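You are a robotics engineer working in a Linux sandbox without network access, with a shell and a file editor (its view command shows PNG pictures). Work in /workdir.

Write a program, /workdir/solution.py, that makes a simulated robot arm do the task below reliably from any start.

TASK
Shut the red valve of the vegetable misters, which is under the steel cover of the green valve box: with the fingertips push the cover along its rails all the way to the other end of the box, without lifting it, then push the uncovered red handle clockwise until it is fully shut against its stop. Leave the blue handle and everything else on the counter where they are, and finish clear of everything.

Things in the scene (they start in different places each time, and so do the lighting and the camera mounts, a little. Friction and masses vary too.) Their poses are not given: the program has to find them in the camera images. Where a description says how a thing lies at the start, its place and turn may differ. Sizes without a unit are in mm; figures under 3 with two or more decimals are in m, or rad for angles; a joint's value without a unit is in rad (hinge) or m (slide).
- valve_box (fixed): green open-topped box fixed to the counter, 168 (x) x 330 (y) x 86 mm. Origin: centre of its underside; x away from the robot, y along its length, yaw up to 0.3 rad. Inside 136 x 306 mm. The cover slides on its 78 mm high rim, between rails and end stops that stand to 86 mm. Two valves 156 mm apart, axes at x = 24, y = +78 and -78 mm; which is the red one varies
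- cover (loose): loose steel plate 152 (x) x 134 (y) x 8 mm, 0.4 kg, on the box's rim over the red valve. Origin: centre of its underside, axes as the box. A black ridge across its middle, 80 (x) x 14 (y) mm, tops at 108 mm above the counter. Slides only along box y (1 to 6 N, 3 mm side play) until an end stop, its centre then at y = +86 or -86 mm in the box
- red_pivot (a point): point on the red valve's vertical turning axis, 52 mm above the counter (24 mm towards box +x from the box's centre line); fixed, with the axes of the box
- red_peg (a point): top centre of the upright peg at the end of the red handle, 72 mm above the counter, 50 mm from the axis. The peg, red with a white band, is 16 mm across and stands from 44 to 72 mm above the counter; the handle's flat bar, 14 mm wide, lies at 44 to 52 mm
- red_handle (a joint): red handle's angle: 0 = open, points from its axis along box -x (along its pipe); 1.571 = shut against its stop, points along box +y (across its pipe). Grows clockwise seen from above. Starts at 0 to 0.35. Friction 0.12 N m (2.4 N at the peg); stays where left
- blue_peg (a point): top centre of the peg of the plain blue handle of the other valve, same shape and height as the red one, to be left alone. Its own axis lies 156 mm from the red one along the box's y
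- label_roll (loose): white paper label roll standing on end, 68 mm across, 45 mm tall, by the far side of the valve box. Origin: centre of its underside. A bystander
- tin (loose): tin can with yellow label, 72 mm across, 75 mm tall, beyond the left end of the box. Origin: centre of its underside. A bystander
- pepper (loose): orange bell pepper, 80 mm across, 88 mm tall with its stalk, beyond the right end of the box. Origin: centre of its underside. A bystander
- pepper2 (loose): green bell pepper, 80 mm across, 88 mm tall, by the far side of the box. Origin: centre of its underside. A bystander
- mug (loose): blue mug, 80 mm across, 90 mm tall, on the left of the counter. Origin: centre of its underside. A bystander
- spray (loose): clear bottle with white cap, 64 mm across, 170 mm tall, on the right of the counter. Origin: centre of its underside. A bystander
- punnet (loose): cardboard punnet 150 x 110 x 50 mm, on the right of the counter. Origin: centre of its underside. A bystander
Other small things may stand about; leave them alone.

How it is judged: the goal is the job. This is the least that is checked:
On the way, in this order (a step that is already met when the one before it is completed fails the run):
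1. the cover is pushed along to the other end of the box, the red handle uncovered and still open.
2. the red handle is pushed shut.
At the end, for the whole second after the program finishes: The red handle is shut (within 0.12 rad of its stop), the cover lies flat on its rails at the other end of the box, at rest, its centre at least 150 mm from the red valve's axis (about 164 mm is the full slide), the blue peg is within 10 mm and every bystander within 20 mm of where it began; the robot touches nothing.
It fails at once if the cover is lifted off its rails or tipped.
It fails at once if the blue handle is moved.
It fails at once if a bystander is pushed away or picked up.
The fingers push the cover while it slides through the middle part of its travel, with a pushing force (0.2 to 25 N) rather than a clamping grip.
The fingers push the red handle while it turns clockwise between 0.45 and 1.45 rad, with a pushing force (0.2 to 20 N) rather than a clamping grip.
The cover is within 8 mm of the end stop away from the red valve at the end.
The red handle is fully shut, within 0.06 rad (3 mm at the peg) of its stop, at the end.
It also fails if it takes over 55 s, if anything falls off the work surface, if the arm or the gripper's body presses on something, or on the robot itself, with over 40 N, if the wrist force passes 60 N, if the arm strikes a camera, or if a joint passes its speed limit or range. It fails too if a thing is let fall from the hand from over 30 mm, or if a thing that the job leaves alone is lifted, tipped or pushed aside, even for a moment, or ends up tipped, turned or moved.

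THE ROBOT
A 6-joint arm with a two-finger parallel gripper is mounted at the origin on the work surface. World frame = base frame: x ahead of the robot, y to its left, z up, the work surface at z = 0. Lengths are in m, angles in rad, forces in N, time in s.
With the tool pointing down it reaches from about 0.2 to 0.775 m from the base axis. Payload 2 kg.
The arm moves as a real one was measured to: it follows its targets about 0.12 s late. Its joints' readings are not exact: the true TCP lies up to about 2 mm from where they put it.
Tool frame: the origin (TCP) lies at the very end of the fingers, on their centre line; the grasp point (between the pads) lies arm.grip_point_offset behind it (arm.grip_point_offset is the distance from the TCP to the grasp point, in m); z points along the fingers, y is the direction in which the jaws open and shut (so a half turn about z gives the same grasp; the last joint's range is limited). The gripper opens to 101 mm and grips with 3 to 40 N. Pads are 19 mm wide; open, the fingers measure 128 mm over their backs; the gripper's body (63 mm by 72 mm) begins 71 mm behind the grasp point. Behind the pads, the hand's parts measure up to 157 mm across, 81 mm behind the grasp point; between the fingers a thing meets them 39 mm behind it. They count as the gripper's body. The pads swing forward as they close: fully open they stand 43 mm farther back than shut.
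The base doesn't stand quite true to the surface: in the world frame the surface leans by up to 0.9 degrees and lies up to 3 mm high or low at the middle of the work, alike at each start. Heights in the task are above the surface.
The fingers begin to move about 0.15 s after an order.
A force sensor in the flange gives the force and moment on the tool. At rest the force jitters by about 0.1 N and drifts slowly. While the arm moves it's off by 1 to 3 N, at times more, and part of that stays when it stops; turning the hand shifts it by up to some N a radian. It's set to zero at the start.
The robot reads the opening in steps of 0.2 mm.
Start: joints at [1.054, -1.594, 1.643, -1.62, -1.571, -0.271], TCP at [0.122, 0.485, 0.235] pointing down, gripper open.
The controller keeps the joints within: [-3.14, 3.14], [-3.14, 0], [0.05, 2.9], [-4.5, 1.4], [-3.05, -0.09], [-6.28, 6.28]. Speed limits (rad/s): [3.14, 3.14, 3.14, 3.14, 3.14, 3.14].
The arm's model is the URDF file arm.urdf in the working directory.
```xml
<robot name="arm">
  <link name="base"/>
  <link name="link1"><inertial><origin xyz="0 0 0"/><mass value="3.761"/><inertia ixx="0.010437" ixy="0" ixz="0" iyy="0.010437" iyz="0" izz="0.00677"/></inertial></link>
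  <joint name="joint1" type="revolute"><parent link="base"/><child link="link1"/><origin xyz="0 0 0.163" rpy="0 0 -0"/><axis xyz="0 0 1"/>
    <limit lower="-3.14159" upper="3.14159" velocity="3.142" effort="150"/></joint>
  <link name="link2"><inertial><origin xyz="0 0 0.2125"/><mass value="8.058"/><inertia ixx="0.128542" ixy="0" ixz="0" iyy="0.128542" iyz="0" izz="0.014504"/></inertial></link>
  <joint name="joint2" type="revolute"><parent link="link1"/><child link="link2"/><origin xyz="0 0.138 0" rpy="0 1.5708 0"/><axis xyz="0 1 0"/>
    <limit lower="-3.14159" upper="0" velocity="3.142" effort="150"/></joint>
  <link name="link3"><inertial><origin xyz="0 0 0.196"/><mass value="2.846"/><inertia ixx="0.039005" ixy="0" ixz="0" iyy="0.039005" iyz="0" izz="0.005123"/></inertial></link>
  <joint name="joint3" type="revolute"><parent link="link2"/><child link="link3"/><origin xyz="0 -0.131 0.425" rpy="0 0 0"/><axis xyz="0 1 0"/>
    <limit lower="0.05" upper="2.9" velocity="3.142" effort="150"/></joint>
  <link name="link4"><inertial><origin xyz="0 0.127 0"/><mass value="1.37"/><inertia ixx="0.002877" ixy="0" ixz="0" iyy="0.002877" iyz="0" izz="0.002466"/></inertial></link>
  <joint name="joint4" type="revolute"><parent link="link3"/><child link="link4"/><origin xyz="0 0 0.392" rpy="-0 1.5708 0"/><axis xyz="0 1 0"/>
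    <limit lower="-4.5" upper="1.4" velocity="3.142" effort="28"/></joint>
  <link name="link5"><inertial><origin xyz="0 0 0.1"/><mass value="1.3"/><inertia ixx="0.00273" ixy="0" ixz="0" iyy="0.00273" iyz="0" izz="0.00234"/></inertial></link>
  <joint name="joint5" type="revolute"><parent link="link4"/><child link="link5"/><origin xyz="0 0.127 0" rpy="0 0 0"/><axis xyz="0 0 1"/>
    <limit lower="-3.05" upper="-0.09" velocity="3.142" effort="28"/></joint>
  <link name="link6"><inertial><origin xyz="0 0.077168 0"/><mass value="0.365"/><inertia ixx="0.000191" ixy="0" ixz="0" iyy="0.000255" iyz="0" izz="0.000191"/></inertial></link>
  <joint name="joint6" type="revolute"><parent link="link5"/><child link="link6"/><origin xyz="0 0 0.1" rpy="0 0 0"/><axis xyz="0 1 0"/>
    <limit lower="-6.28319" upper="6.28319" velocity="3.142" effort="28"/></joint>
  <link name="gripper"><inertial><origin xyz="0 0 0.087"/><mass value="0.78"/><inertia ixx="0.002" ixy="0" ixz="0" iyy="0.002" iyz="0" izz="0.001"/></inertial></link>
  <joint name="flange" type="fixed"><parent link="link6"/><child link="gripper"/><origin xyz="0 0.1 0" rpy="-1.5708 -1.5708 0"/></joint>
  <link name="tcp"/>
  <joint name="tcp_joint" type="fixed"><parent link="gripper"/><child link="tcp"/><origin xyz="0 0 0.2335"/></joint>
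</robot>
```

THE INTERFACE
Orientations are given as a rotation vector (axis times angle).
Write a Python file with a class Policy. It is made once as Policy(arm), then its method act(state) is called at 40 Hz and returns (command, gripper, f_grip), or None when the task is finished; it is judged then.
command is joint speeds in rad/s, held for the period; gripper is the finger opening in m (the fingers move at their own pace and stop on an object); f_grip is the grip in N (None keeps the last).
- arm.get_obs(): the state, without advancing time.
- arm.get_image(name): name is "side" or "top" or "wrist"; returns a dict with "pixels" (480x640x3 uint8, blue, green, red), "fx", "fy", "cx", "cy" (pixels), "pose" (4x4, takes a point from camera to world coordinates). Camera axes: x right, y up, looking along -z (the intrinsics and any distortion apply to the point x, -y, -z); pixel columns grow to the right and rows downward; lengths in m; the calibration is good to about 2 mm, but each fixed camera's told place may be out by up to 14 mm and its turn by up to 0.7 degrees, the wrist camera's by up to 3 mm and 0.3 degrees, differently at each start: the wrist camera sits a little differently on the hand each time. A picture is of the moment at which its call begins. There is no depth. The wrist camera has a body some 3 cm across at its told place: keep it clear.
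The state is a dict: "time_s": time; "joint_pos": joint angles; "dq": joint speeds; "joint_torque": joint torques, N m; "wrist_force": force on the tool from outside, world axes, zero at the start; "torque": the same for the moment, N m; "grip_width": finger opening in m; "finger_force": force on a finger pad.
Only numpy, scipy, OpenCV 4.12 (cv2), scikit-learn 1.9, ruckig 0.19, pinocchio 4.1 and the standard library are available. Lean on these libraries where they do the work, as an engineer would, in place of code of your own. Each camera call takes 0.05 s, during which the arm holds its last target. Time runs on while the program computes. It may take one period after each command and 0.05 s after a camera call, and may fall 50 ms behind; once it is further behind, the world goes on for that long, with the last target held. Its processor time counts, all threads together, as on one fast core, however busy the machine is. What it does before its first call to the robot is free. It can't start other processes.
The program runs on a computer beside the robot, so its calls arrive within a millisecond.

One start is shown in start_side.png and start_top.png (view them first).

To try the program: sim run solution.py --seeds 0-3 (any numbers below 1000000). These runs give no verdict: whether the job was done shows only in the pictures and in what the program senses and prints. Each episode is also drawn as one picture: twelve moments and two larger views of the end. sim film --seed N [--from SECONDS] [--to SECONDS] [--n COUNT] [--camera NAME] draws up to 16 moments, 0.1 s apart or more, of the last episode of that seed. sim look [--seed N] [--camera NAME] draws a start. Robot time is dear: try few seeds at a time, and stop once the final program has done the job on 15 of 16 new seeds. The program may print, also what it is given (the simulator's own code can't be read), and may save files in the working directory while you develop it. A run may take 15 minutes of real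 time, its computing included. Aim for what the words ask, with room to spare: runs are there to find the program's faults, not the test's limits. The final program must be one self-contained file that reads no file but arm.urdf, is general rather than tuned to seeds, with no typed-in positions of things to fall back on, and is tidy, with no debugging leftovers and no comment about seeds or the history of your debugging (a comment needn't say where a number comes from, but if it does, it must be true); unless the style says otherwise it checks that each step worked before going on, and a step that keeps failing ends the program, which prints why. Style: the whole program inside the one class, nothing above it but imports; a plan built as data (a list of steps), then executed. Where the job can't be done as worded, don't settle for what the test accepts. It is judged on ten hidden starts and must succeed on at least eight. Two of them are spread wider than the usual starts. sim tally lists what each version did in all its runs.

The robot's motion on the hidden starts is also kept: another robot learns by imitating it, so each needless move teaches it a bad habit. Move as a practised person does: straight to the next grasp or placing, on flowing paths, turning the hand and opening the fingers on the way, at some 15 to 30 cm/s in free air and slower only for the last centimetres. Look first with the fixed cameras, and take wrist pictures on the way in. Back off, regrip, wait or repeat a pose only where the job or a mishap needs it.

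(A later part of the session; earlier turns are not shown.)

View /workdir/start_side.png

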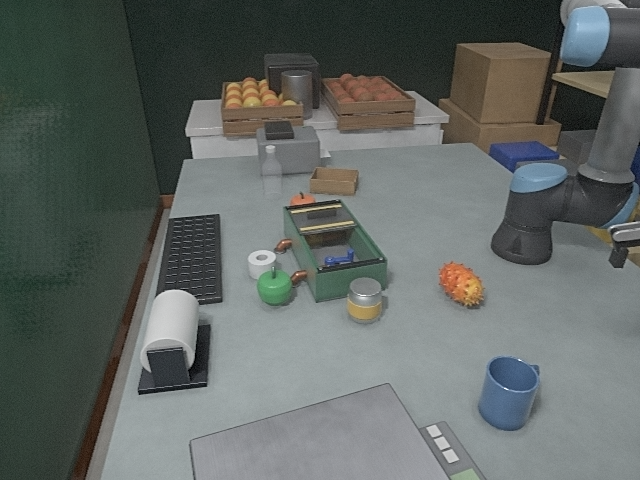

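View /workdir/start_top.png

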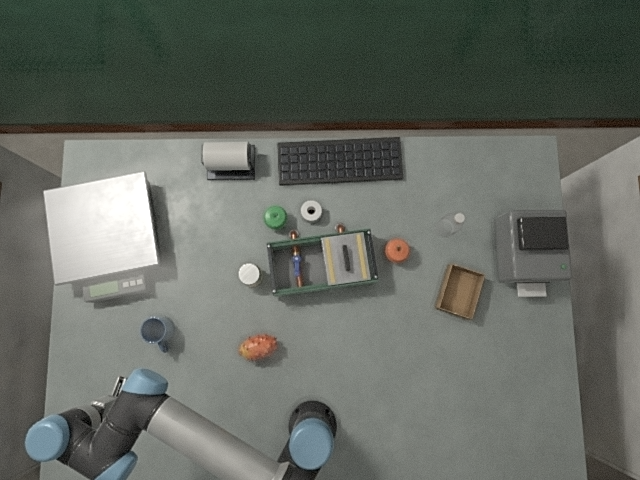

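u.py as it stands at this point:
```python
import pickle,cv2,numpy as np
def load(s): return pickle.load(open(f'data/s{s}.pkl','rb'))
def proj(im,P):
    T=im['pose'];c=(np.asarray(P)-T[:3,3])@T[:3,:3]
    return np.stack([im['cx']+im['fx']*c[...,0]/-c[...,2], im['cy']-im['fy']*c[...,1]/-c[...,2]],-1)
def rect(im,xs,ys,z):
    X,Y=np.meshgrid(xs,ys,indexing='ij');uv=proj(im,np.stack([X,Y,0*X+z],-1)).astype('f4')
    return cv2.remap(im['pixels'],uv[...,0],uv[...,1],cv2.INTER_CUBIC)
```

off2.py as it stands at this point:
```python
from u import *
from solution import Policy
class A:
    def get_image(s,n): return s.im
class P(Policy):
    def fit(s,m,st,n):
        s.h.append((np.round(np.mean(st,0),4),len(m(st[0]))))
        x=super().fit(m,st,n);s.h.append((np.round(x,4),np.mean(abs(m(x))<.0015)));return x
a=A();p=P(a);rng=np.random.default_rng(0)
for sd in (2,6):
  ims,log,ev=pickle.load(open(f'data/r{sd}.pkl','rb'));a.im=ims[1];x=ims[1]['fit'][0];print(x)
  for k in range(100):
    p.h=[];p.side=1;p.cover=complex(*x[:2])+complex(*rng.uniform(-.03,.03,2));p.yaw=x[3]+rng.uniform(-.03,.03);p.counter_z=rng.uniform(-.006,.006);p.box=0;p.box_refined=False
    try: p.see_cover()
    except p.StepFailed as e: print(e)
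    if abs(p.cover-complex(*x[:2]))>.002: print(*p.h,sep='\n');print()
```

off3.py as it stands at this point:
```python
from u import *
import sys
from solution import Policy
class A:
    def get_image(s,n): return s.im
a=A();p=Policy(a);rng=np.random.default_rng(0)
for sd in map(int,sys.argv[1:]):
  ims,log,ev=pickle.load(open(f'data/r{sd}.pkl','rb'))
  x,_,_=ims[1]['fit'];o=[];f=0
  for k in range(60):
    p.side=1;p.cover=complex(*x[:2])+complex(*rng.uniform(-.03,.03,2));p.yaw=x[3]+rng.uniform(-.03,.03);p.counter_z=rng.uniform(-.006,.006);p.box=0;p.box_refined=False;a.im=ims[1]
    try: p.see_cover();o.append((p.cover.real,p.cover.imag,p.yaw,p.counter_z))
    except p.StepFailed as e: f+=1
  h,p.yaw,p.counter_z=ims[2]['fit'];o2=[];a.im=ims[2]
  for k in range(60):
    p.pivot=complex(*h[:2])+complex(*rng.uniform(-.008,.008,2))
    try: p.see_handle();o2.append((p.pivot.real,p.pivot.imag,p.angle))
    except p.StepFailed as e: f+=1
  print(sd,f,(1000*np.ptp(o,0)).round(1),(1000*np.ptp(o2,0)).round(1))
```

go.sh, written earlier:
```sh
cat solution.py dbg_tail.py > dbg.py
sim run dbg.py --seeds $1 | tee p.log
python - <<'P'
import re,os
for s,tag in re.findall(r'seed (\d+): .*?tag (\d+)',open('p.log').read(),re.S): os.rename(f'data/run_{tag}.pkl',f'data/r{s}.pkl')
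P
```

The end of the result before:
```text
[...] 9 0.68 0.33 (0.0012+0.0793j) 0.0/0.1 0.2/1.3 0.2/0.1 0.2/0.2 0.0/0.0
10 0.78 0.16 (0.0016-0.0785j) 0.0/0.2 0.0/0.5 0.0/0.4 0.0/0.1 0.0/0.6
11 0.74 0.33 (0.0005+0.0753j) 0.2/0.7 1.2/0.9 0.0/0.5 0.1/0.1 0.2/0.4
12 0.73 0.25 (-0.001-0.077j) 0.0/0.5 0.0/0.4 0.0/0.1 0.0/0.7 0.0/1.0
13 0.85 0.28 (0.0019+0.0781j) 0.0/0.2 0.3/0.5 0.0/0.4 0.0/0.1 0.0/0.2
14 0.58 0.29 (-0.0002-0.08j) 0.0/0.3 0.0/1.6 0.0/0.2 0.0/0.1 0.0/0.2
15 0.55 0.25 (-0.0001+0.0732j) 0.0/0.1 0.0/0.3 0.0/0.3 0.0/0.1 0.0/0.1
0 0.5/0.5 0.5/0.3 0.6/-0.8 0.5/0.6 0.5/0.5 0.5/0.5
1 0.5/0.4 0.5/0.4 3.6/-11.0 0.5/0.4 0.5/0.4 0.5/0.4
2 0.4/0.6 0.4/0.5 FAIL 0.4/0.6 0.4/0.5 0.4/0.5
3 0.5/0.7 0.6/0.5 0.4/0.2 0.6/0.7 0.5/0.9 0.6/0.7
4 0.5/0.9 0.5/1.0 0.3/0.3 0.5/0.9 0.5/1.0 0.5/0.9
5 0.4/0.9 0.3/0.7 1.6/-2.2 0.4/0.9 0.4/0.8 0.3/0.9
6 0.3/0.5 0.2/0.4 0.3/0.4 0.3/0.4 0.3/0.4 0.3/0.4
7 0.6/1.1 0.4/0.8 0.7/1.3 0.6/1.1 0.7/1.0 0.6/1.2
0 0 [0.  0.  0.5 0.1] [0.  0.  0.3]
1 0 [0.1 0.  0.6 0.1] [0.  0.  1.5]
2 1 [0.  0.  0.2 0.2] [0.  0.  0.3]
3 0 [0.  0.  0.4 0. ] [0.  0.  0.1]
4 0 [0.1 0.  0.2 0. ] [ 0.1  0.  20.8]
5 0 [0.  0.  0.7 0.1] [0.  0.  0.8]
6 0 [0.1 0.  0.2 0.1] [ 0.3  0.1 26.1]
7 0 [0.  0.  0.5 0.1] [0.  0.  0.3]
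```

```bash
cd /workdir; cat > off2.py <<'E'
from u import *
from solution import Policy
import solution
class A:
    def get_image(s,n): return s.im
ls=solution.least_squares;H=[]
def l2(*a,**k):
    r=ls(*a,**k);H.append((r.x.round(2),len(r.fun),np.mean(abs(r.fun)<2).round(2),r.nfev));return r
solution.least_squares=l2
a=A();p=Policy(a);rng=np.random.default_rng(0)
for sd in (2,):
  ims,log,ev=pickle.load(open(f'data/r{sd}.pkl','rb'));a.im=ims[1];x=ims[1]['fit'][0]
  for k in range(300):
    H.clear();d=complex(*rng.uniform(-.03,.03,2));p.cover=complex(*x[:2])+d;p.yaw=x[3]+rng.uniform(-.03,.03);p.counter_z=rng.uniform(-.006,.006);p.box=0;p.box_refined=False
    try: p.see_cover()
    except p.StepFailed as e: print(np.round(d,3),H)
E
python off2.py; cat solution.py
```

```text
from collections import Counter, deque

import cv2
import numpy as np
import pinocchio as pin
from ruckig import InputParameter, Ruckig, Trajectory
from scipy.ndimage import map_coordinates
from scipy.optimize import least_squares, minimize


class Policy:
    """Slides the valve box's cover open and shuts the red valve, pushing with shut fingertips.

    Places in the horizontal plane are complex numbers x + iy. A hand pose is (x, y, z, yaw) with
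    the fingers pointing down; at the box's yaw the jaws lie along the box, so the flat back of a
    finger meets the cover's ridge. The motion is a sum of overlapping strokes, which rounds its
    corners. Units are m, rad, s and N.
    """

    class StepFailed(Exception):
        """A step's check did not pass."""

    DT = 0.025
    TRIES = 3

    # The box and its cover; heights are above the counter.
    BOX_HALF = (0.084, 0.165)
    SCREW = (0.071, 0.159)
    COVER_HALF = (0.076, 0.067)
    COVER_TOP = 0.086
    COVER_END = 0.086
    STRIPE_Y = 0.050
    STRIPE_HALF = (0.070, 0.006)
    RIDGE_HALF = 0.007

    # The valves.
    VALVE = (0.024, 0.078)
    HUB_RADIUS = 0.012
    BAR_HALF = 0.007
    BAR_Z = (0.044, 0.052)
    PEG_ARM = 0.050
    PEG_RADIUS = 0.008
    PEG_TOP = 0.072
    USUAL_START = 0.175
    SHUT = np.pi / 2
    SHUT_TOLERANCE = 0.06

    # The shut fingertips: half their thickness, their heights, and the gap left before a push.
    TIP_HALF = 0.0135
    GRIP_FORCE = 30.0
    CARRY_Z = 0.210
    CLEAR_Z = 0.135
    RIDGE_Z = 0.095
    CROSS_Z = 0.110
    PEG_Z = 0.059
    FINISH_Z = 0.150
    GAP = 0.009

    # Where the shut hand shows in the wrist picture, with a margin (column, row).
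    HAND_OUTLINE = ((332, 240), (438, 240), (530, 308), (650, 490), (265, 490), (282, 308))

    # Speeds.
    AIR_SPEED = 0.28
    NEAR_SPEED = 0.16
    TOUCH_SPEED = 0.04
    COVER_SPEED = 0.12
    PEG_SPEED = 0.06
    CREEP_SPEED = 0.010
    ACCEL = 0.7
    JERK = 6.0
    JOINT_SPEED = 2.6

    # Feeling for a stop.
    CREEP = 0.005
    STOP_TOLERANCE = 0.008
    OVERRUN = 0.012
    EASE_OFF = 0.006
    STOP_FORCE = 3.0
    COVER_FRICTION = 6.0
    PEG_FRICTION = 3.0
    JAM_FORCE = 13.0
    BUMP_FORCE = 9.0

    def __init__(self, arm):
        self.arm = arm
        self.model = pin.buildModelFromUrdf("arm.urdf")
        self.data = self.model.createData()
        self.tcp = self.model.getFrameId("tcp")
        self.strokes = []
        self.bias_sums = np.array([0.0, 1.0], complex)
        self.counter_z = 0.0
        self.box_refined = False
        self.handle_seen = False
        # Each step: its name, its action, and the step to go back to if it fails.
        plan = [
            ("find box", self.find_box, "find box"),
            ("reach ridge", self.reach_ridge, "reach ridge"),
            ("push cover", self.push_cover, "reach ridge"),
            ("reach peg", self.reach_peg, "reach peg"),
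            ("push handle", self.push_handle, "reach peg"),
            ("withdraw", self.withdraw, "reach peg"),
        ]
        self.script = self.execute(plan)

    def act(self, state):
        self.state = state
        speeds = next(self.script, None)
        return None if speeds is None else (speeds, 0.0, self.GRIP_FORCE)

    def execute(self, plan):
        """Runs the steps in order, going back after a failure and giving up on a repeated one."""
        self.joints = np.array(self.state["joint_pos"])
        self.pose = self.measured_pose()
        self.start_yaw = self.pose[3]
        names = [name for name, _, _ in plan]
        failures = Counter()
        index = 0
        while index < len(plan):
            name, action, fallback = plan[index]
            try:
                yield from action()
                index += 1
            except self.StepFailed as reason:
                print(f"'{name}' failed: {reason}")
                failures[name] += 1
                yield from self.rise_clear()
                if failures[name] == self.TRIES:
                    print(f"Giving up: '{name}' failed {self.TRIES} times.")
                    return
                index = names.index(fallback)
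        print("The cover is at the other end and the red valve is shut.")

    # ---------------------------------------------------------------- steps

    def find_box(self):
        """Finds the box, the red valve's end of it and the cover in the top camera's picture."""
        view = self.arm.get_image("top")
        colours = self.colours(view["pixels"])
        self.side, rough = self.match_box(view, colours)

        along = np.linspace(-1, 1, 29) * self.STRIPE_HALF[0]
        stripes = np.r_[along + 1j * self.STRIPE_Y, along - 1j * self.STRIPE_Y]
        stripes += 1j * self.side * self.VALVE[1]
        yellow = cv2.GaussianBlur(colours["yellow"], (0, 0), 1.2)
        by_stripes = self.align(view, yellow, stripes, rough)

        screws = np.array([complex(i * self.SCREW[0], j * self.SCREW[1])
                           for i in (-1, 1) for j in (-1, 1)])
        grey = cv2.cvtColor(view["pixels"], cv2.COLOR_BGR2GRAY).astype(np.float32)
        spots = cv2.GaussianBlur(grey, (0, 0), 1.0) - cv2.GaussianBlur(grey, (0, 0), 2.5)
        by_screws = self.align(view, spots, screws, by_stripes)

        self.yaw = by_screws[2]
        self.box = complex(*by_screws[:2])
        self.cover = complex(*by_stripes[:2]) + 1j * self.side * self.VALVE[1] * self.box_x
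        yield self.tick()

    def reach_ridge(self):
        """Flies to the cover and comes down behind its ridge, looking on the way in."""
        def behind_ridge():
            return self.cover - self.slide * (self.RIDGE_HALF + self.TIP_HALF + self.GAP)

        self.move(self.AIR_SPEED, behind_ridge(), self.CARRY_Z, self.yaw)
        yield from self.travel(until=0.5)
        self.move(self.NEAR_SPEED, height=self.CLEAR_Z)
        yield from self.travel(until=0.35)
        self.see_cover()
        self.move(self.NEAR_SPEED, behind_ridge(), yaw=self.yaw)
        yield from self.travel(until=0.4)
        self.move(self.NEAR_SPEED, height=self.RIDGE_Z)
        yield from self.travel(until=0.15)

    def push_cover(self):
        """Pushes the ridge along the box until the cover meets the far end stop."""
        reach = self.RIDGE_HALF + self.TIP_HALF
        start = complex(*self.goal()[:2])
        end = self.box + self.slide * (self.COVER_END - reach)

        def progress(place):
            return ((place - start) / self.slide).real

        def path(s):
            return start + self.slide * s, self.yaw

        def feel(pose):
            return progress(complex(*pose[:2])), self.slide

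        try:
            yield from self.push(path, feel, progress(end), self.COVER_SPEED, self.COVER_FRICTION)
        finally:
            self.cover = complex(*self.measured_pose()[:2]) + self.slide * reach

    def reach_peg(self):
        """Crosses to the uncovered red handle and comes down behind its peg, looking on the way."""
        def behind_peg():
            return self.peg_push_pose(self.angle - self.GAP / self.PEG_ARM)

        if not self.handle_seen:
            self.pivot = self.box + complex(self.VALVE[0], self.side * self.VALVE[1]) * self.box_x
            self.angle = self.USUAL_START
        place, yaw = behind_peg()
        self.move(self.AIR_SPEED, place, self.CROSS_Z, yaw)
        yield from self.travel(until=0.4)
        self.see_handle()
        place, yaw = behind_peg()
        self.move(self.NEAR_SPEED, place, yaw=yaw)
        yield from self.travel(until=0.35)
        self.move(self.NEAR_SPEED, height=self.PEG_Z)
        yield from self.travel(until=0.15)

    def push_handle(self):
        """Pushes the peg round its arc, the hand turning with it, until it meets its stop."""
        first = self.yaw - self.goal()[3]

        def path(s):
            return self.peg_push_pose(first + s / self.PEG_ARM)

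        def feel(pose):
            return (self.yaw - pose[3] - first) * self.PEG_ARM, 1j * np.exp(1j * pose[3])

        length = (self.SHUT - first) * self.PEG_ARM
        yield from self.push(path, feel, length, self.PEG_SPEED, self.PEG_FRICTION)

    def withdraw(self):
        """Rises out of the box and checks in the wrist picture that the handle is shut."""
        yield from self.travel(until=0.15)
        self.move(self.NEAR_SPEED, height=self.FINISH_Z)
        yield from self.travel()
        self.see_handle()
        if self.angle < self.SHUT - self.SHUT_TOLERANCE:
            raise self.StepFailed(f"the handle stands at {self.angle:.2f} rad, short of its stop")

    def rise_clear(self):
        """After a failure: ends the strokes under way, then lifts the fingertips above the box."""
        while self.strokes:
            yield self.tick()
        self.move(self.NEAR_SPEED, height=max(self.CLEAR_Z, self.pose[2] - self.counter_z))
        while self.strokes:
            yield self.tick()

    # ---------------------------------------------------------------- geometry

    @property
    def box_x(self):
        """The direction of the box's x axis."""
        return np.exp(1j * self.yaw)

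    @property
    def slide(self):
        """The direction in which the cover is to go."""
        return -1j * self.side * self.box_x

    def peg_push_pose(self, angle):
        """The place and yaw at which a finger's back lies square on the peg at a handle angle."""
        yaw = self.yaw - angle
        offset = complex(self.PEG_ARM, self.PEG_RADIUS + self.TIP_HALF)
        return self.pivot - offset * np.exp(1j * yaw), yaw

    # ---------------------------------------------------------------- motion

    def measured_pose(self):
        pin.framesForwardKinematics(self.model, self.data, np.array(self.state["joint_pos"]))
        frame = self.data.oMf[self.tcp]
        return np.r_[frame.translation, np.arctan2(frame.rotation[1, 0], frame.rotation[0, 0])]

    def goal(self):
        """The pose at which the strokes under way will end."""
        return self.pose + sum(sum(stroke) for stroke in self.strokes)

    def tick(self):
        """Advances every stroke by one period and returns the joint speeds that follow them."""
        self.pose = self.pose + sum(stroke.popleft() for stroke in self.strokes)
        self.strokes = [stroke for stroke in self.strokes if stroke]
        rotation = pin.rpy.rpyToMatrix(np.pi, 0.0, self.pose[3])
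        joints = self.joints.copy()
        for _ in range(3):
            pin.framesForwardKinematics(self.model, self.data, joints)
            frame = self.data.oMf[self.tcp]
            error = np.r_[self.pose[:3] - frame.translation, pin.log3(rotation @ frame.rotation.T)]
            jacobian = pin.computeFrameJacobian(self.model, self.data, joints, self.tcp,
                                                pin.LOCAL_WORLD_ALIGNED)
            joints += np.linalg.solve(jacobian, error)
        speeds = (joints - self.joints) / self.DT
        speeds /= max(1.0, np.abs(speeds).max() / self.JOINT_SPEED)
        self.joints = self.joints + speeds * self.DT
        return speeds

    def timing(self, legs):
        """The distance gone at each period, for legs of (end distance, top speed, end speed)."""
        request, trajectory = InputParameter(1), Trajectory(1)
        request.max_acceleration, request.max_jerk = [self.ACCEL], [self.JERK]
        distances, distance, speed, time = [], 0.0, 0.0, 0.0
        for end, top_speed, end_speed in legs:
            request.current_position, request.current_velocity = [distance], [speed]
            request.target_position, request.target_velocity = [end], [end_speed]
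            request.max_velocity = [top_speed]
            Ruckig(1).calculate(request, trajectory)
            while time < trajectory.duration:
                distances.append(trajectory.at_time(time)[0][0])
                time += self.DT
            distance, speed, time = end, end_speed, time - trajectory.duration
        return np.array(distances + [distance])

    def move(self, speed, place=None, height=None, yaw=None):
        """Starts a straight stroke on top of those under way; what is not given stays as it is."""
        change = np.zeros(4)
        goal = self.goal()
        if place is not None:
            change[:2] = place.real - goal[0], place.imag - goal[1]
        if height is not None:
            change[2] = self.counter_z + height - goal[2]
        if yaw is not None:
            change[3] = yaw - goal[3]
        length = max(np.linalg.norm(change[:3]), 0.1 * abs(change[3]), 1e-4)
        shares = np.diff(self.timing([(length, speed, 0.0)])) / length
        self.strokes.append(deque(np.outer(shares, change)))

    def travel(self, until=0.0):
        """Follows the strokes through free air until they have only `until` seconds left."""
        while any(len(stroke) * self.DT > until for stroke in self.strokes):
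            descending = sum(stroke[0][2] for stroke in self.strokes) < -1e-5
            if descending and self.state["wrist_force"][2] > self.BUMP_FORCE:
                self.strokes = []
                self.pose = self.measured_pose()
                raise self.StepFailed("the fingertips came down on something")
            if self.pose[2] > self.CLEAR_Z:
                self.learn_bias()
            yield self.tick()

    def push(self, path, feel, length, speed, friction):
        """Pushes along a path to a stop expected after `length`, then starts to ease off it.

        path(s) gives the place and yaw after a distance s; feel(pose) gives the distance gone and
        the direction of the push at a measured pose; friction is the most that sliding should take.
        """
        slow_from, limit = length - self.CREEP, length + self.OVERRUN
        legs = [(limit, self.CREEP_SPEED, 0.0)]
        if slow_from > self.GAP + 0.01:
            legs = [(self.GAP + 0.002, self.TOUCH_SPEED, self.TOUCH_SPEED),
                    (slow_from, speed, self.CREEP_SPEED)] + legs
            rise = self.STOP_FORCE
        else:
            # On a short push, the onset of sliding friction must not pass for the stop.
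            rise = self.STOP_FORCE + friction
        places, yaws = zip(*map(path, self.timing(legs)))
        poses = np.c_[np.real(places), np.imag(places), np.zeros(len(yaws)), yaws]
        self.strokes.append(deque(np.diff(poses, axis=0)))

        forces = deque(maxlen=20)
        stopped = False
        while self.strokes and not stopped:
            yield self.tick()
            pose = self.measured_pose()
            gone, direction = feel(pose)
            forces.append(-(self.side_force(pose[3]) / direction).real)
            force = np.mean(list(forces)[-2:])
            stopped = force > self.JAM_FORCE or (
                gone > slow_from and force > np.median(forces) + rise)

        self.strokes = []
        self.move(self.NEAR_SPEED, complex(*pose[:2]) - self.EASE_OFF * direction)
        if not stopped:
            raise self.StepFailed("no stop was felt at the end of the travel")
        if gone < length - self.STOP_TOLERANCE:
            raise self.StepFailed(f"blocked {1000 * (length - gone):.0f} mm before the stop")

    def learn_bias(self):
        """In free air: fits the force sensor's sideways bias, which turns with the hand."""
        turn = np.exp(1j * (self.measured_pose()[3] - self.start_yaw)) - 1
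        reading = complex(*self.state["wrist_force"][:2])
        self.bias_sums += reading * turn.conjugate(), abs(turn) ** 2

    def side_force(self, yaw):
        """The horizontal force on the hand, less the sensor's bias."""
        turn = np.exp(1j * (yaw - self.start_yaw)) - 1
        bias = self.bias_sums[0] / self.bias_sums[1]
        return complex(*self.state["wrist_force"][:2]) - bias * turn

    # ---------------------------------------------------------------- vision

    @staticmethod
    def colours(pixels):
        """How green, yellow, blue and red each pixel is (0 to 1), taking the median as grey."""
        some = pixels[::8, ::8].reshape(-1, 3) + 1.0
        tint = np.median(some / some.mean(axis=1, keepdims=True), axis=0).astype(np.float32)
        b, g, r = cv2.split(cv2.GaussianBlur(pixels, (3, 3), 0) / tint)
        light = (b + g + r) / 3 + 20
        excess = {"green": (g - np.maximum(r, b)) / 0.2, "yellow": (np.minimum(r, g) - b) / 0.2,
                  "blue": (b - np.maximum(r, g)) / 0.25,
                  "red": (r - g - 3 * np.maximum(g - b, 0)) / 0.5}
        return {name: np.clip(value / light, 0, 1) for name, value in excess.items()}

    @staticmethod
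    def sample(view, image, places, z):
        """The image's values at the world points with these places and height."""
        points = np.stack([places.real, places.imag, np.full(places.shape, z)], axis=-1)
        x, y, depth = np.moveaxis((points - view["pose"][:3, 3]) @ view["pose"][:3, :3], -1, 0)
        rows, columns = view["cy"] + view["fy"] * y / depth, view["cx"] - view["fx"] * x / depth
        return map_coordinates(image, [rows, columns], order=1)

    def match_box(self, view, colours):
        """Searches the arm's reach for green rails, yellow stripes and a blue handle together.

        Returns the sign of the covered end's y in the box, and the box's rough (x, y, yaw).
        """
        cell, half = 0.004, (36, 50)
        grid = np.arange(0.1, 0.9, cell)[:, None] + 1j * np.arange(-0.6, 0.6, cell)
        maps = {name: self.sample(view, colours[name], grid, self.COVER_TOP)
                for name in ("green", "yellow", "blue")}
        patch = cell * (np.arange(-half[0], half[0] + 1)[:, None]
                        + 1j * np.arange(-half[1], half[1] + 1))
        matches = []
        for side in (1, -1):
            for yaw in np.linspace(-0.6, 0.6, 21):
                local = patch * np.exp(-1j * yaw)
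                x, y = np.abs(local.real), side * local.imag
                from_cover = np.abs(y - self.VALVE[1])
                covered = (x < self.COVER_HALF[0]) & (from_cover < self.COVER_HALF[1])
                shapes = {
                    "green": (x > self.BOX_HALF[0] - 0.016) & (x < self.BOX_HALF[0])
                    & (np.abs(y) < self.BOX_HALF[1]) & ~covered,
                    "yellow": (x < self.STRIPE_HALF[0])
                    & (np.abs(from_cover - self.STRIPE_Y) < self.STRIPE_HALF[1]),
                    "blue": (x < 0.032) & (np.abs(y + self.VALVE[1]) < self.HUB_RADIUS),
                }
                scores = [cv2.matchTemplate(maps[name], cv2.blur(shape.astype(np.float32), (3, 3)),
                                            cv2.TM_CCOEFF_NORMED) for name, shape in shapes.items()]
                _, score, _, (column, row) = cv2.minMaxLoc(np.maximum(scores, 0).prod(axis=0))
                centre = grid[row + half[0], column + half[1]]
                matches.append((np.cbrt(score), side, centre.real, centre.imag, yaw))
        score, side, *rough = max(matches)
        if score < 0.35:
            raise self.StepFailed("the valve box is not to be seen in the top picture")
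        return side, np.array(rough)

    def align(self, view, image, marks, start):
        """Refines an (x, y, yaw) so that marks on the box's top lie on the image's high values."""
        def cost(pose):
            places = complex(*pose[:2]) + marks * np.exp(1j * pose[2])
            return -self.sample(view, image, places, self.COVER_TOP).mean()

        along_box = np.array([-np.sin(start[2]), np.cos(start[2]), 0.0])
        start = min(start + np.outer(np.linspace(-0.014, 0.014, 15), along_box), key=cost)
        simplex = start + np.vstack([np.zeros(3), np.diag([0.004, 0.004, 0.03])])
        return minimize(cost, start, method="Nelder-Mead", options={"initial_simplex": simplex}).x

    def outline(self, colour, near, height, radius):
        """Takes a wrist picture and traces the patches of a colour that lie near a place.

        Returns a function that gives the outline's places when it is taken to lie at a world z.
        """
        view = self.arm.get_image("wrist")
        mask = (self.colours(view["pixels"])[colour] > 0.5).astype(np.uint8)
        mask = cv2.morphologyEx(mask, cv2.MORPH_CLOSE, np.ones((7, 7), np.uint8))
        usable = np.pad(np.ones_like(mask[2:-2, 2:-2]), 2)
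        cv2.fillPoly(usable, [np.array(self.HAND_OUTLINE, np.int32)], 0)
        eye, eye_z = complex(*view["pose"][:2, 3]), view["pose"][2, 3]
        slopes = np.empty(0, complex)
        for contour in cv2.findContours(mask, cv2.RETR_EXTERNAL, cv2.CHAIN_APPROX_NONE)[0]:
            pixels = contour[:, 0]
            columns, rows = pixels[usable[pixels[:, 1], pixels[:, 0]] > 0].T
            if len(rows) < 40:
                continue
            rays = np.c_[(columns - view["cx"]) / view["fx"], (view["cy"] - rows) / view["fy"],
                         -np.ones(len(rows))] @ view["pose"][:3, :3].T
            patch = (rays[:, 0] + 1j * rays[:, 1]) / rays[:, 2]
            if abs(eye + patch.mean() * (self.counter_z + height - eye_z) - near) < radius:
                slopes = np.r_[slopes, patch]
        if len(slopes) < 150:
            raise self.StepFailed(f"nothing {colour} is where it should be in the wrist picture")
        slopes = slopes[::max(1, len(slopes) // 250)]
        return lambda z: eye + slopes * (z - eye_z)

    def fit(self, misfit, starts, slack, name):
        """Fits a shape to an outline, within a slack of the best start, and checks the fit."""
        start = min(starts, key=lambda guess: np.minimum(np.abs(misfit(guess)), 0.004).sum())
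        result = least_squares(lambda shares: 1000 * misfit(start + shares * slack),
                               np.zeros(len(slack)), bounds=(-1, 1), loss="cauchy", f_scale=0.7,
                               ftol=1e-4, max_nfev=30)
        if np.mean(np.abs(result.fun) < 2.0) < 0.5:
            raise self.StepFailed(f"the wrist picture does not match the {name}'s shape")
        return start + result.x * slack

    def see_cover(self):
        """Measures the cover's place, height and yaw by its two yellow stripes."""
        outline = self.outline("yellow", self.cover, self.COVER_TOP, 0.105)

        def misfit(guess):
            local = (outline(guess[2]) - complex(*guess[:2])) * np.exp(-1j * guess[3])
            return np.maximum(np.abs(local.real) - self.STRIPE_HALF[0],
                              np.abs(np.abs(local.imag) - self.STRIPE_Y) - self.STRIPE_HALF[1])

        # The stripes' long sides fix the place across them; only then do their ends count.
        x, y, z, yaw = self.cover.real, self.cover.imag, self.counter_z + self.COVER_TOP, self.yaw
        for axis in (1j, 1):
            places = complex(x, y) + axis * np.exp(1j * yaw) * np.linspace(-0.044, 0.044, 45)
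            starts = [(place.real, place.imag, z, yaw) for place in places]
            x, y, z, yaw = self.fit(misfit, starts, (0.02, 0.02, 0.012, 0.1), "cover")
        if not self.box_refined:
            self.box = complex(x, y) + (self.box - self.cover) * np.exp(1j * (yaw - self.yaw))
            self.yaw, self.counter_z, self.box_refined = yaw, z - self.COVER_TOP, True
        self.cover = complex(x, y)

    def see_handle(self):
        """Measures the red handle's axis and angle by the outline of its hub, bar and peg."""
        outline = self.outline("red", self.pivot, self.BAR_Z[1], 0.07)
        heights = np.r_[self.BAR_Z, np.linspace(self.BAR_Z[1], self.PEG_TOP, 6)[1:]]
        places = outline(self.counter_z + heights[:, None])

        def misfit(guess):
            local = (complex(*guess[:2]) - places) * np.exp(-1j * (self.yaw - guess[2]))
            flat = local[:2]
            hub = np.abs(flat) - self.HUB_RADIUS
            bar = np.abs(flat - np.clip(flat.real, 0, self.PEG_ARM)) - self.BAR_HALF
            peg = np.abs(local - self.PEG_ARM) - self.PEG_RADIUS
            return np.vstack([hub, bar, peg]).min(axis=0)

        starts = [(self.pivot.real, self.pivot.imag, a) for a in np.linspace(-0.1, 1.7, 19)]
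        x, y, self.angle = self.fit(misfit, starts, (0.015, 0.015, 0.4), "red handle")
        self.pivot, self.handle_seen = complex(x, y), True
```

```bash
cd /workdir; python - <<'E'
s=open('solution.py').read()
def rep(a,b):
    global s
    assert s.count(a)==1,a
    s=s.replace(a,b)
rep('''        starts = [(self.pivot.real, self.pivot.imag, a) for a in np.linspace(-0.1, 1.7, 19)]
''','''        pivots = self.pivot + 0.006 * np.array([0, 1, -1, 1j, -1j])
        starts = [(pivot.real, pivot.imag, angle)
                  for pivot in pivots for angle in np.linspace(-0.1, 1.7, 19)]
''')
rep('''            self.yaw, self.counter_z, self.box_refined = yaw, z - self.COVER_TOP, True
''','''            self.counter_z = np.clip(z - self.COVER_TOP, -self.COUNTER_PLAY, self.COUNTER_PLAY)
            self.yaw, self.box_refined = yaw, True
''')
rep("    BOX_HALF = (0.084","    COUNTER_PLAY = 0.006\n    BOX_HALF = (0.084")
rep('''        print("The cover is at the other end and the red valve is shut.")
''','''        distance = ((self.cover - self.pivot) / self.slide).real
        print(f"Done: the cover is {1000 * distance:.0f} mm along from the red valve's axis "
              f"and the red handle stands at {self.angle:.2f} rad.")
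''')
open('solution.py','w').write(s)
E
python off3.py 0 1 2 3 4 5 6 7; sim run solution.py --seeds 100-107
```

```text
0 0 [0.  0.  0.5 0.1] [0.  0.  0.3]
1 0 [0.1 0.  0.6 0.1] [0.  0.  1.5]
2 0 [0.  0.  0.2 0.2] [0.  0.  0.2]
3 0 [0.  0.  0.4 0. ] [0.  0.  0.1]
4 0 [0.1 0.  0.2 0. ] [ 0.1  0.  20.9]
5 0 [0.  0.  0.7 0.1] [0.  0.  0.8]
6 0 [0.1 0.  0.2 0.1] [ 0.3  0.1 26. ]
7 0 [0.  0.  0.5 0.1] [0.  0.  0.3]
seed 100: ran (12.95 s, 0.07 s of it while the program computed)
  peaks (forces smoothed over 0.04 s; joint_speed as a share of its limit): {'wrist_N': 15.36, 'joint_speed': 0.42}
  printed:
    Done: the cover is 163 mm along from the red valve's axis and the red handle stands at 1.56 rad.
seed 101: ran (11.86 s, 0.08 s of it while the program computed)
  peaks (forces smoothed over 0.04 s; joint_speed as a share of its limit): {'wrist_N': 12.87, 'joint_speed': 0.42}
  printed:
    Done: the cover is 165 mm along from the red valve's axis and the red handle stands at 1.56 rad.
seed 102: ran (12.17 s, 0.07 s of it while the program computed)
  peaks (forces smoothed over 0.04 s; joint_speed as a share of its limit): {'wrist_N': 15.5, 'joint_speed': 0.43}
  printed:
    Done: the cover is 166 mm along from the red valve's axis and the red handle stands at 1.57 rad.
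seed 103: ran (12.26 s, 0.08 s of it while the program computed)
  peaks (forces smoothed over 0.04 s; joint_speed as a share of its limit): {'wrist_N': 13.32, 'joint_speed': 0.42}
  printed:
    Done: the cover is 166 mm along from the red valve's axis and the red handle stands at 1.56 rad.
seed 104: ran (12.93 s, 0.08 s of it while the program computed)
  peaks (forces smoothed over 0.04 s; joint_speed as a share of its limit): {'wrist_N': 15.03, 'joint_speed': 0.42}
  printed:
    Done: the cover is 164 mm along from the red valve's axis and the red handle stands at 1.57 rad.
seed 105: ran (12.77 s, 0.09 s of it while the program computed)
  peaks (forces smoothed over 0.04 s; joint_speed as a share of its limit): {'wrist_N': 14.04, 'joint_speed': 0.42}
  printed:
    Done: the cover is 166 mm along from the red valve's axis and the red handle stands at 1.57 rad.
seed 106: ran (12.42 s, 0.09 s of it while the program computed)
  peaks (forces smoothed over 0.04 s; joint_speed as a share of its limit): {'wrist_N': 13.71, 'joint_speed': 0.42}
  printed:
    Done: the cover is 166 mm along from the red valve's axis and the red handle stands at 1.56 rad.
seed 107: ran (12.99 s, 0.09 s of it while the program computed)
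  peaks (forces smoothed over 0.04 s; joint_speed as a share of its limit): {'wrist_N': 13.3, 'joint_speed': 0.42}
  printed:
    Done: the cover is 165 mm along from the red valve's axis and the red handle stands at 1.56 rad.
seed 100 drawn, picture: /workdir/pics/film_37_100.png
seed 101 drawn, picture: /workdir/pics/film_37_101.png
seed 102 drawn, picture: /workdir/pics/film_37_102.png
seed 103 drawn, picture: /workdir/pics/film_37_103.png
seed 104 drawn, picture: /workdir/pics/film_37_104.png
seed 105 drawn, picture: /workdir/pics/film_37_105.png
seed 106 drawn, picture: /workdir/pics/film_37_106.png
seed 107 drawn, picture: /workdir/pics/film_37_107.png
8 run
```

```bash
cd /workdir; sim run solution.py --seeds 108-115 | grep -v drawn; python - <<'E'
import cv2,glob,numpy as np
t=[]
for s in range(100,116):
    im=cv2.imread(sorted(glob.glob(f'pics/film_*_{s}.png'))[-1])[675:]
    t.append(np.hstack([cv2.resize(im[:,:600],(300,225)),cv2.resize(im[130:330,760:1060],(337,225))]))
t+= [t[0]*0]*2
cv2.imwrite('m.png',np.vstack([np.hstack(t[i*3:i*3+3]) for i in range(6)]))
E
sim film --seed 105 --from 3.5 --to 11.5 --n 16 --camera wrist; sim tally solution.py
```

View /workdir/m.png

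```text
seed 108: ran (12.36 s, 0.11 s of it while the program computed)
  peaks (forces smoothed over 0.04 s; joint_speed as a share of its limit): {'wrist_N': 13.75, 'joint_speed': 0.42}
  printed:
    Done: the cover is 163 mm along from the red valve's axis and the red handle stands at 1.58 rad.
seed 109: ran (11.03 s, 0.08 s of it while the program computed)
  peaks (forces smoothed over 0.04 s; joint_speed as a share of its limit): {'wrist_N': 13.79, 'joint_speed': 0.42}
  printed:
    Done: the cover is 163 mm along from the red valve's axis and the red handle stands at 1.57 rad.
seed 110: ran (12.97 s, 0.09 s of it while the program computed)
  peaks (forces smoothed over 0.04 s; joint_speed as a share of its limit): {'wrist_N': 14.57, 'joint_speed': 0.43}
  printed:
    Done: the cover is 164 mm along from the red valve's axis and the red handle stands at 1.57 rad.
seed 111: ran (11.44 s, 0.09 s of it while the program computed)
  peaks (forces smoothed over 0.04 s; joint_speed as a share of its limit): {'wrist_N': 14.63, 'joint_speed': 0.43}
  printed:
    Done: the cover is 165 mm along from the red valve's axis and the red handle stands at 1.56 rad.
seed 112: ran (11.51 s, 0.08 s of it while the program computed)
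  peaks (forces smoothed over 0.04 s; joint_speed as a share of its limit): {'wrist_N': 12.58, 'joint_speed': 0.42}
  printed:
    Done: the cover is 164 mm along from the red valve's axis and the red handle stands at 1.56 rad.
seed 113: ran (12.92 s, 0.07 s of it while the program computed)
  peaks (forces smoothed over 0.04 s; joint_speed as a share of its limit): {'wrist_N': 12.41, 'joint_speed': 0.42}
  printed:
    Done: the cover is 168 mm along from the red valve's axis and the red handle stands at 1.56 rad.
seed 114: ran (12.08 s, 0.08 s of it while the program computed)
  peaks (forces smoothed over 0.04 s; joint_speed as a share of its limit): {'wrist_N': 12.67, 'joint_speed': 0.42}
  printed:
    Done: the cover is 164 mm along from the red valve's axis and the red handle stands at 1.57 rad.
seed 115: ran (11.37 s, 0.09 s of it while the program computed)
  peaks (forces smoothed over 0.04 s; joint_speed as a share of its limit): {'wrist_N': 12.76, 'joint_speed': 0.41}
  printed:
    Done: the cover is 163 mm along from the red valve's axis and the red handle stands at 1.58 rad.
8 run
picture: /workdir/pics/part_0_105.png
version 1, probe.py: 2 runs, on seeds 0-1; peak wrist force 0 N, highest fall 0 mm, largest shift of a thing to be left alone 0 mm
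version 2, probe.py: 16 runs, on seeds 0-15; peak wrist force 0 N, highest fall 0 mm, largest shift of a thing to be left alone 0 mm
version 3, explore.py: 1 runs, on seeds 0; peak wrist force 1 N, highest fall 0 mm, largest shift of a thing to be left alone 0 mm
version 4, dbg.py: 1 runs, on seeds 0; peak wrist force 11 N, highest fall 0 mm, largest shift of a thing to be left alone 0 mm
version 5, dbg.py: 2 runs, on seeds 0-1; peak wrist force 14 N, highest fall 0 mm, largest shift of a thing to be left alone 0 mm
version 6, dbg.py: 6 runs, on seeds 2-7; peak wrist force 15 N, highest fall 0 mm, largest shift of a thing to be left alone 0 mm
version 7, inj.py: 1 runs, on seeds 8; peak wrist force 22 N, highest fall 0 mm, largest shift of a thing to be left alone 0 mm
version 8, solution.py as it stands: 16 runs, on seeds 100-115; peak wrist force 16 N, highest fall 0 mm, largest shift of a thing to be left alone 0 mm
```

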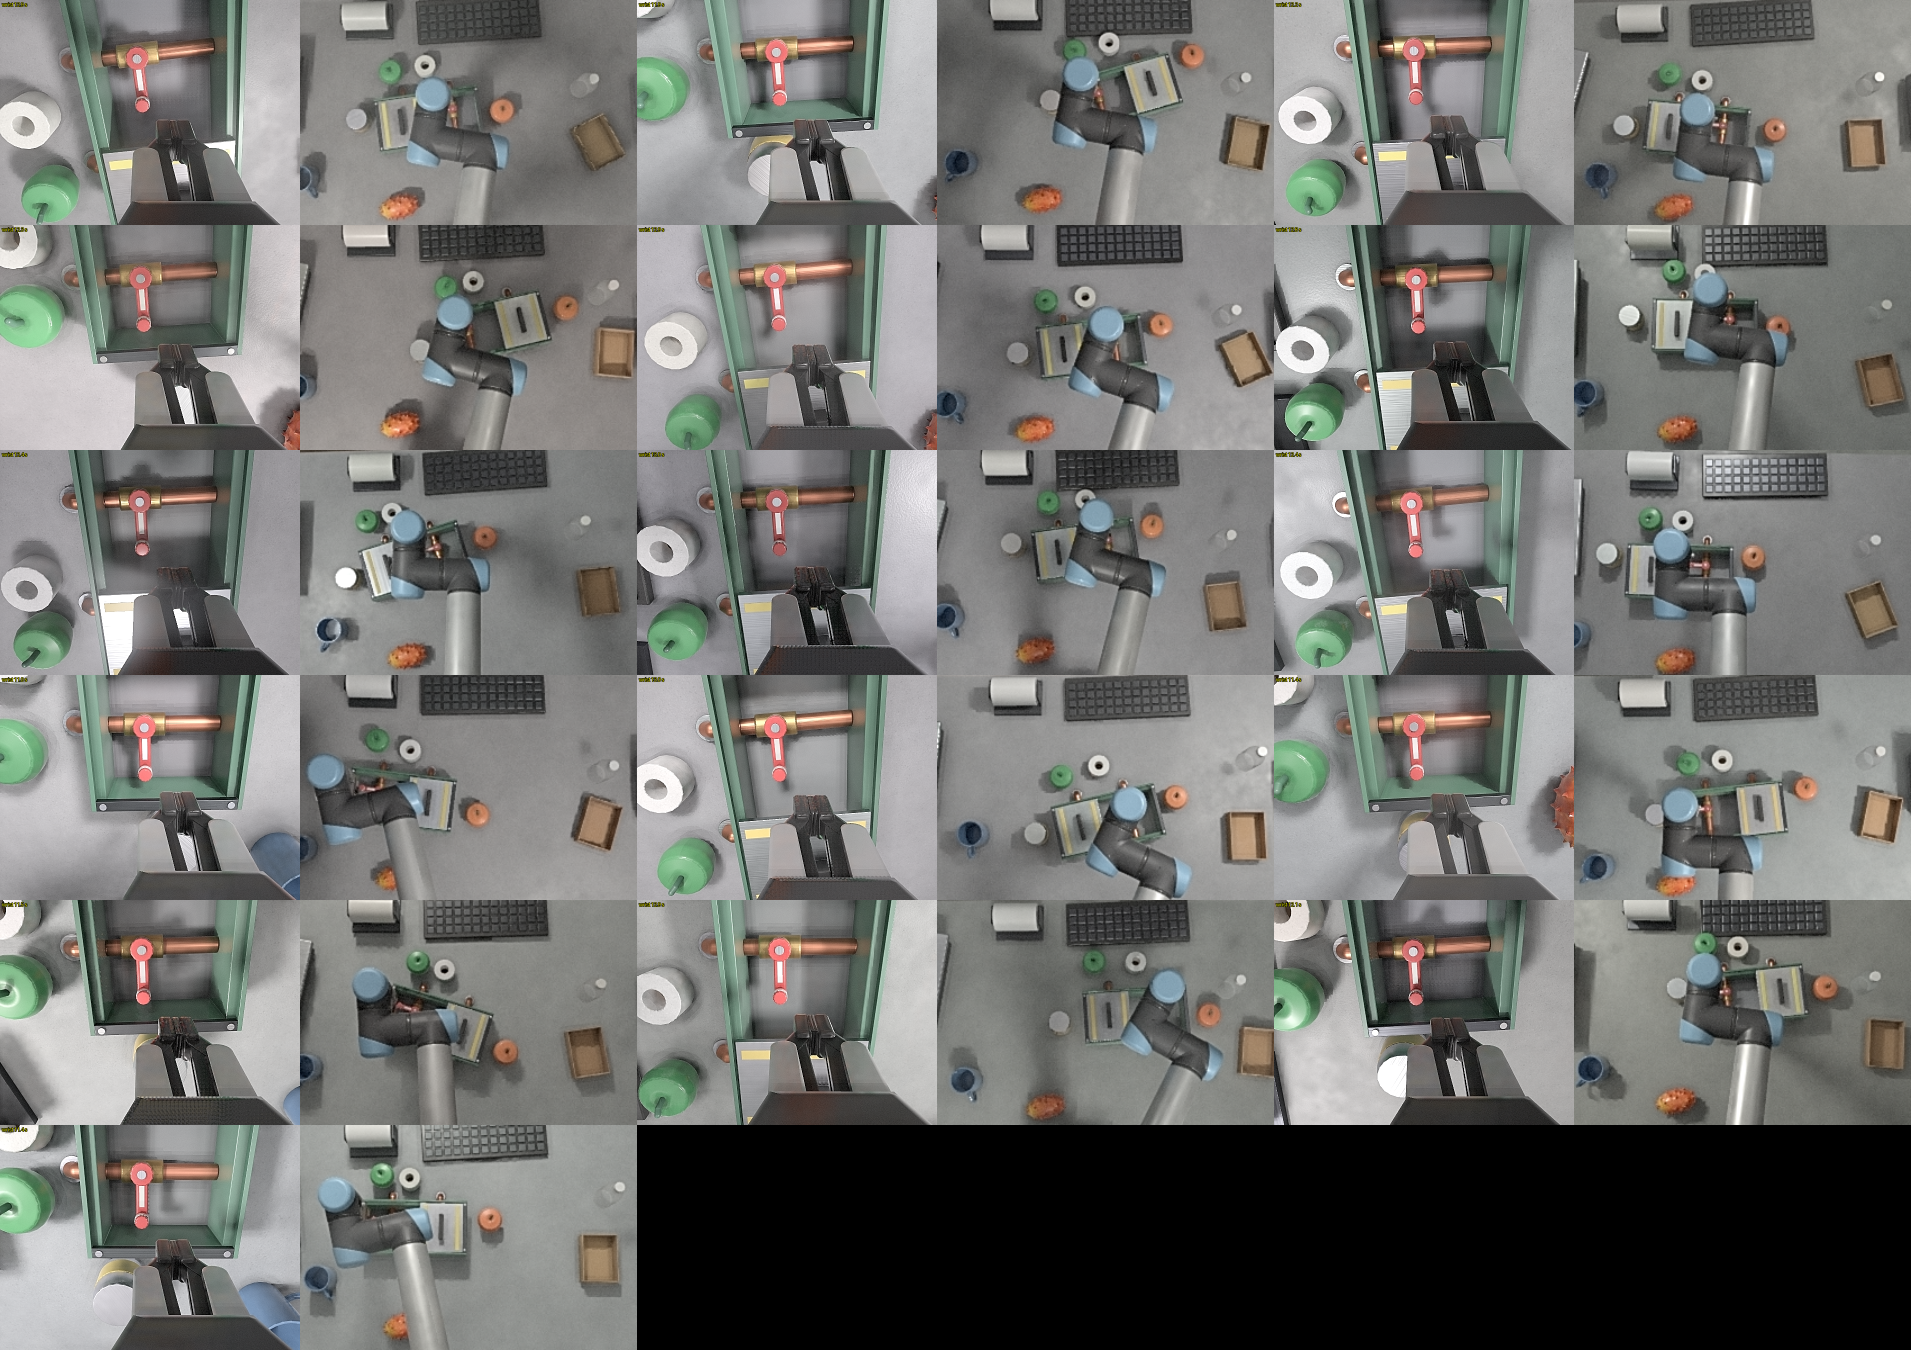

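View /workdir/pics/part_0_105.png

```bash
cd /workdir; mkdir -p dev; mv a.py coarse*.py dbg*.py explore.py inj*.py off*.py probe.py tint.py u.py v.py go.sh p.log m.png m2.png data dev/; rm -rf __pycache__; ls; awk 'length>100' solution.py
```

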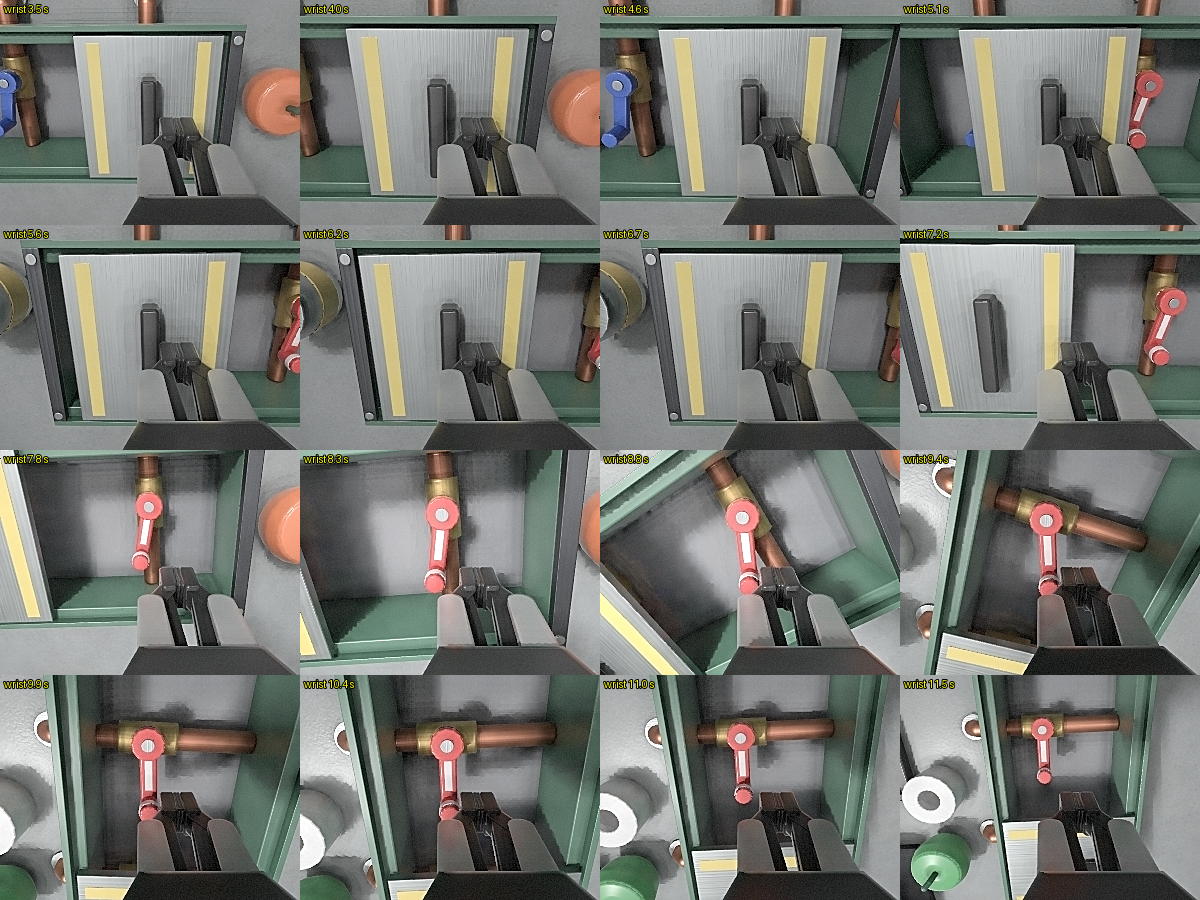

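```text
arm.urdf
dev
pics
solution.py
start_side.png
start_top.png
```

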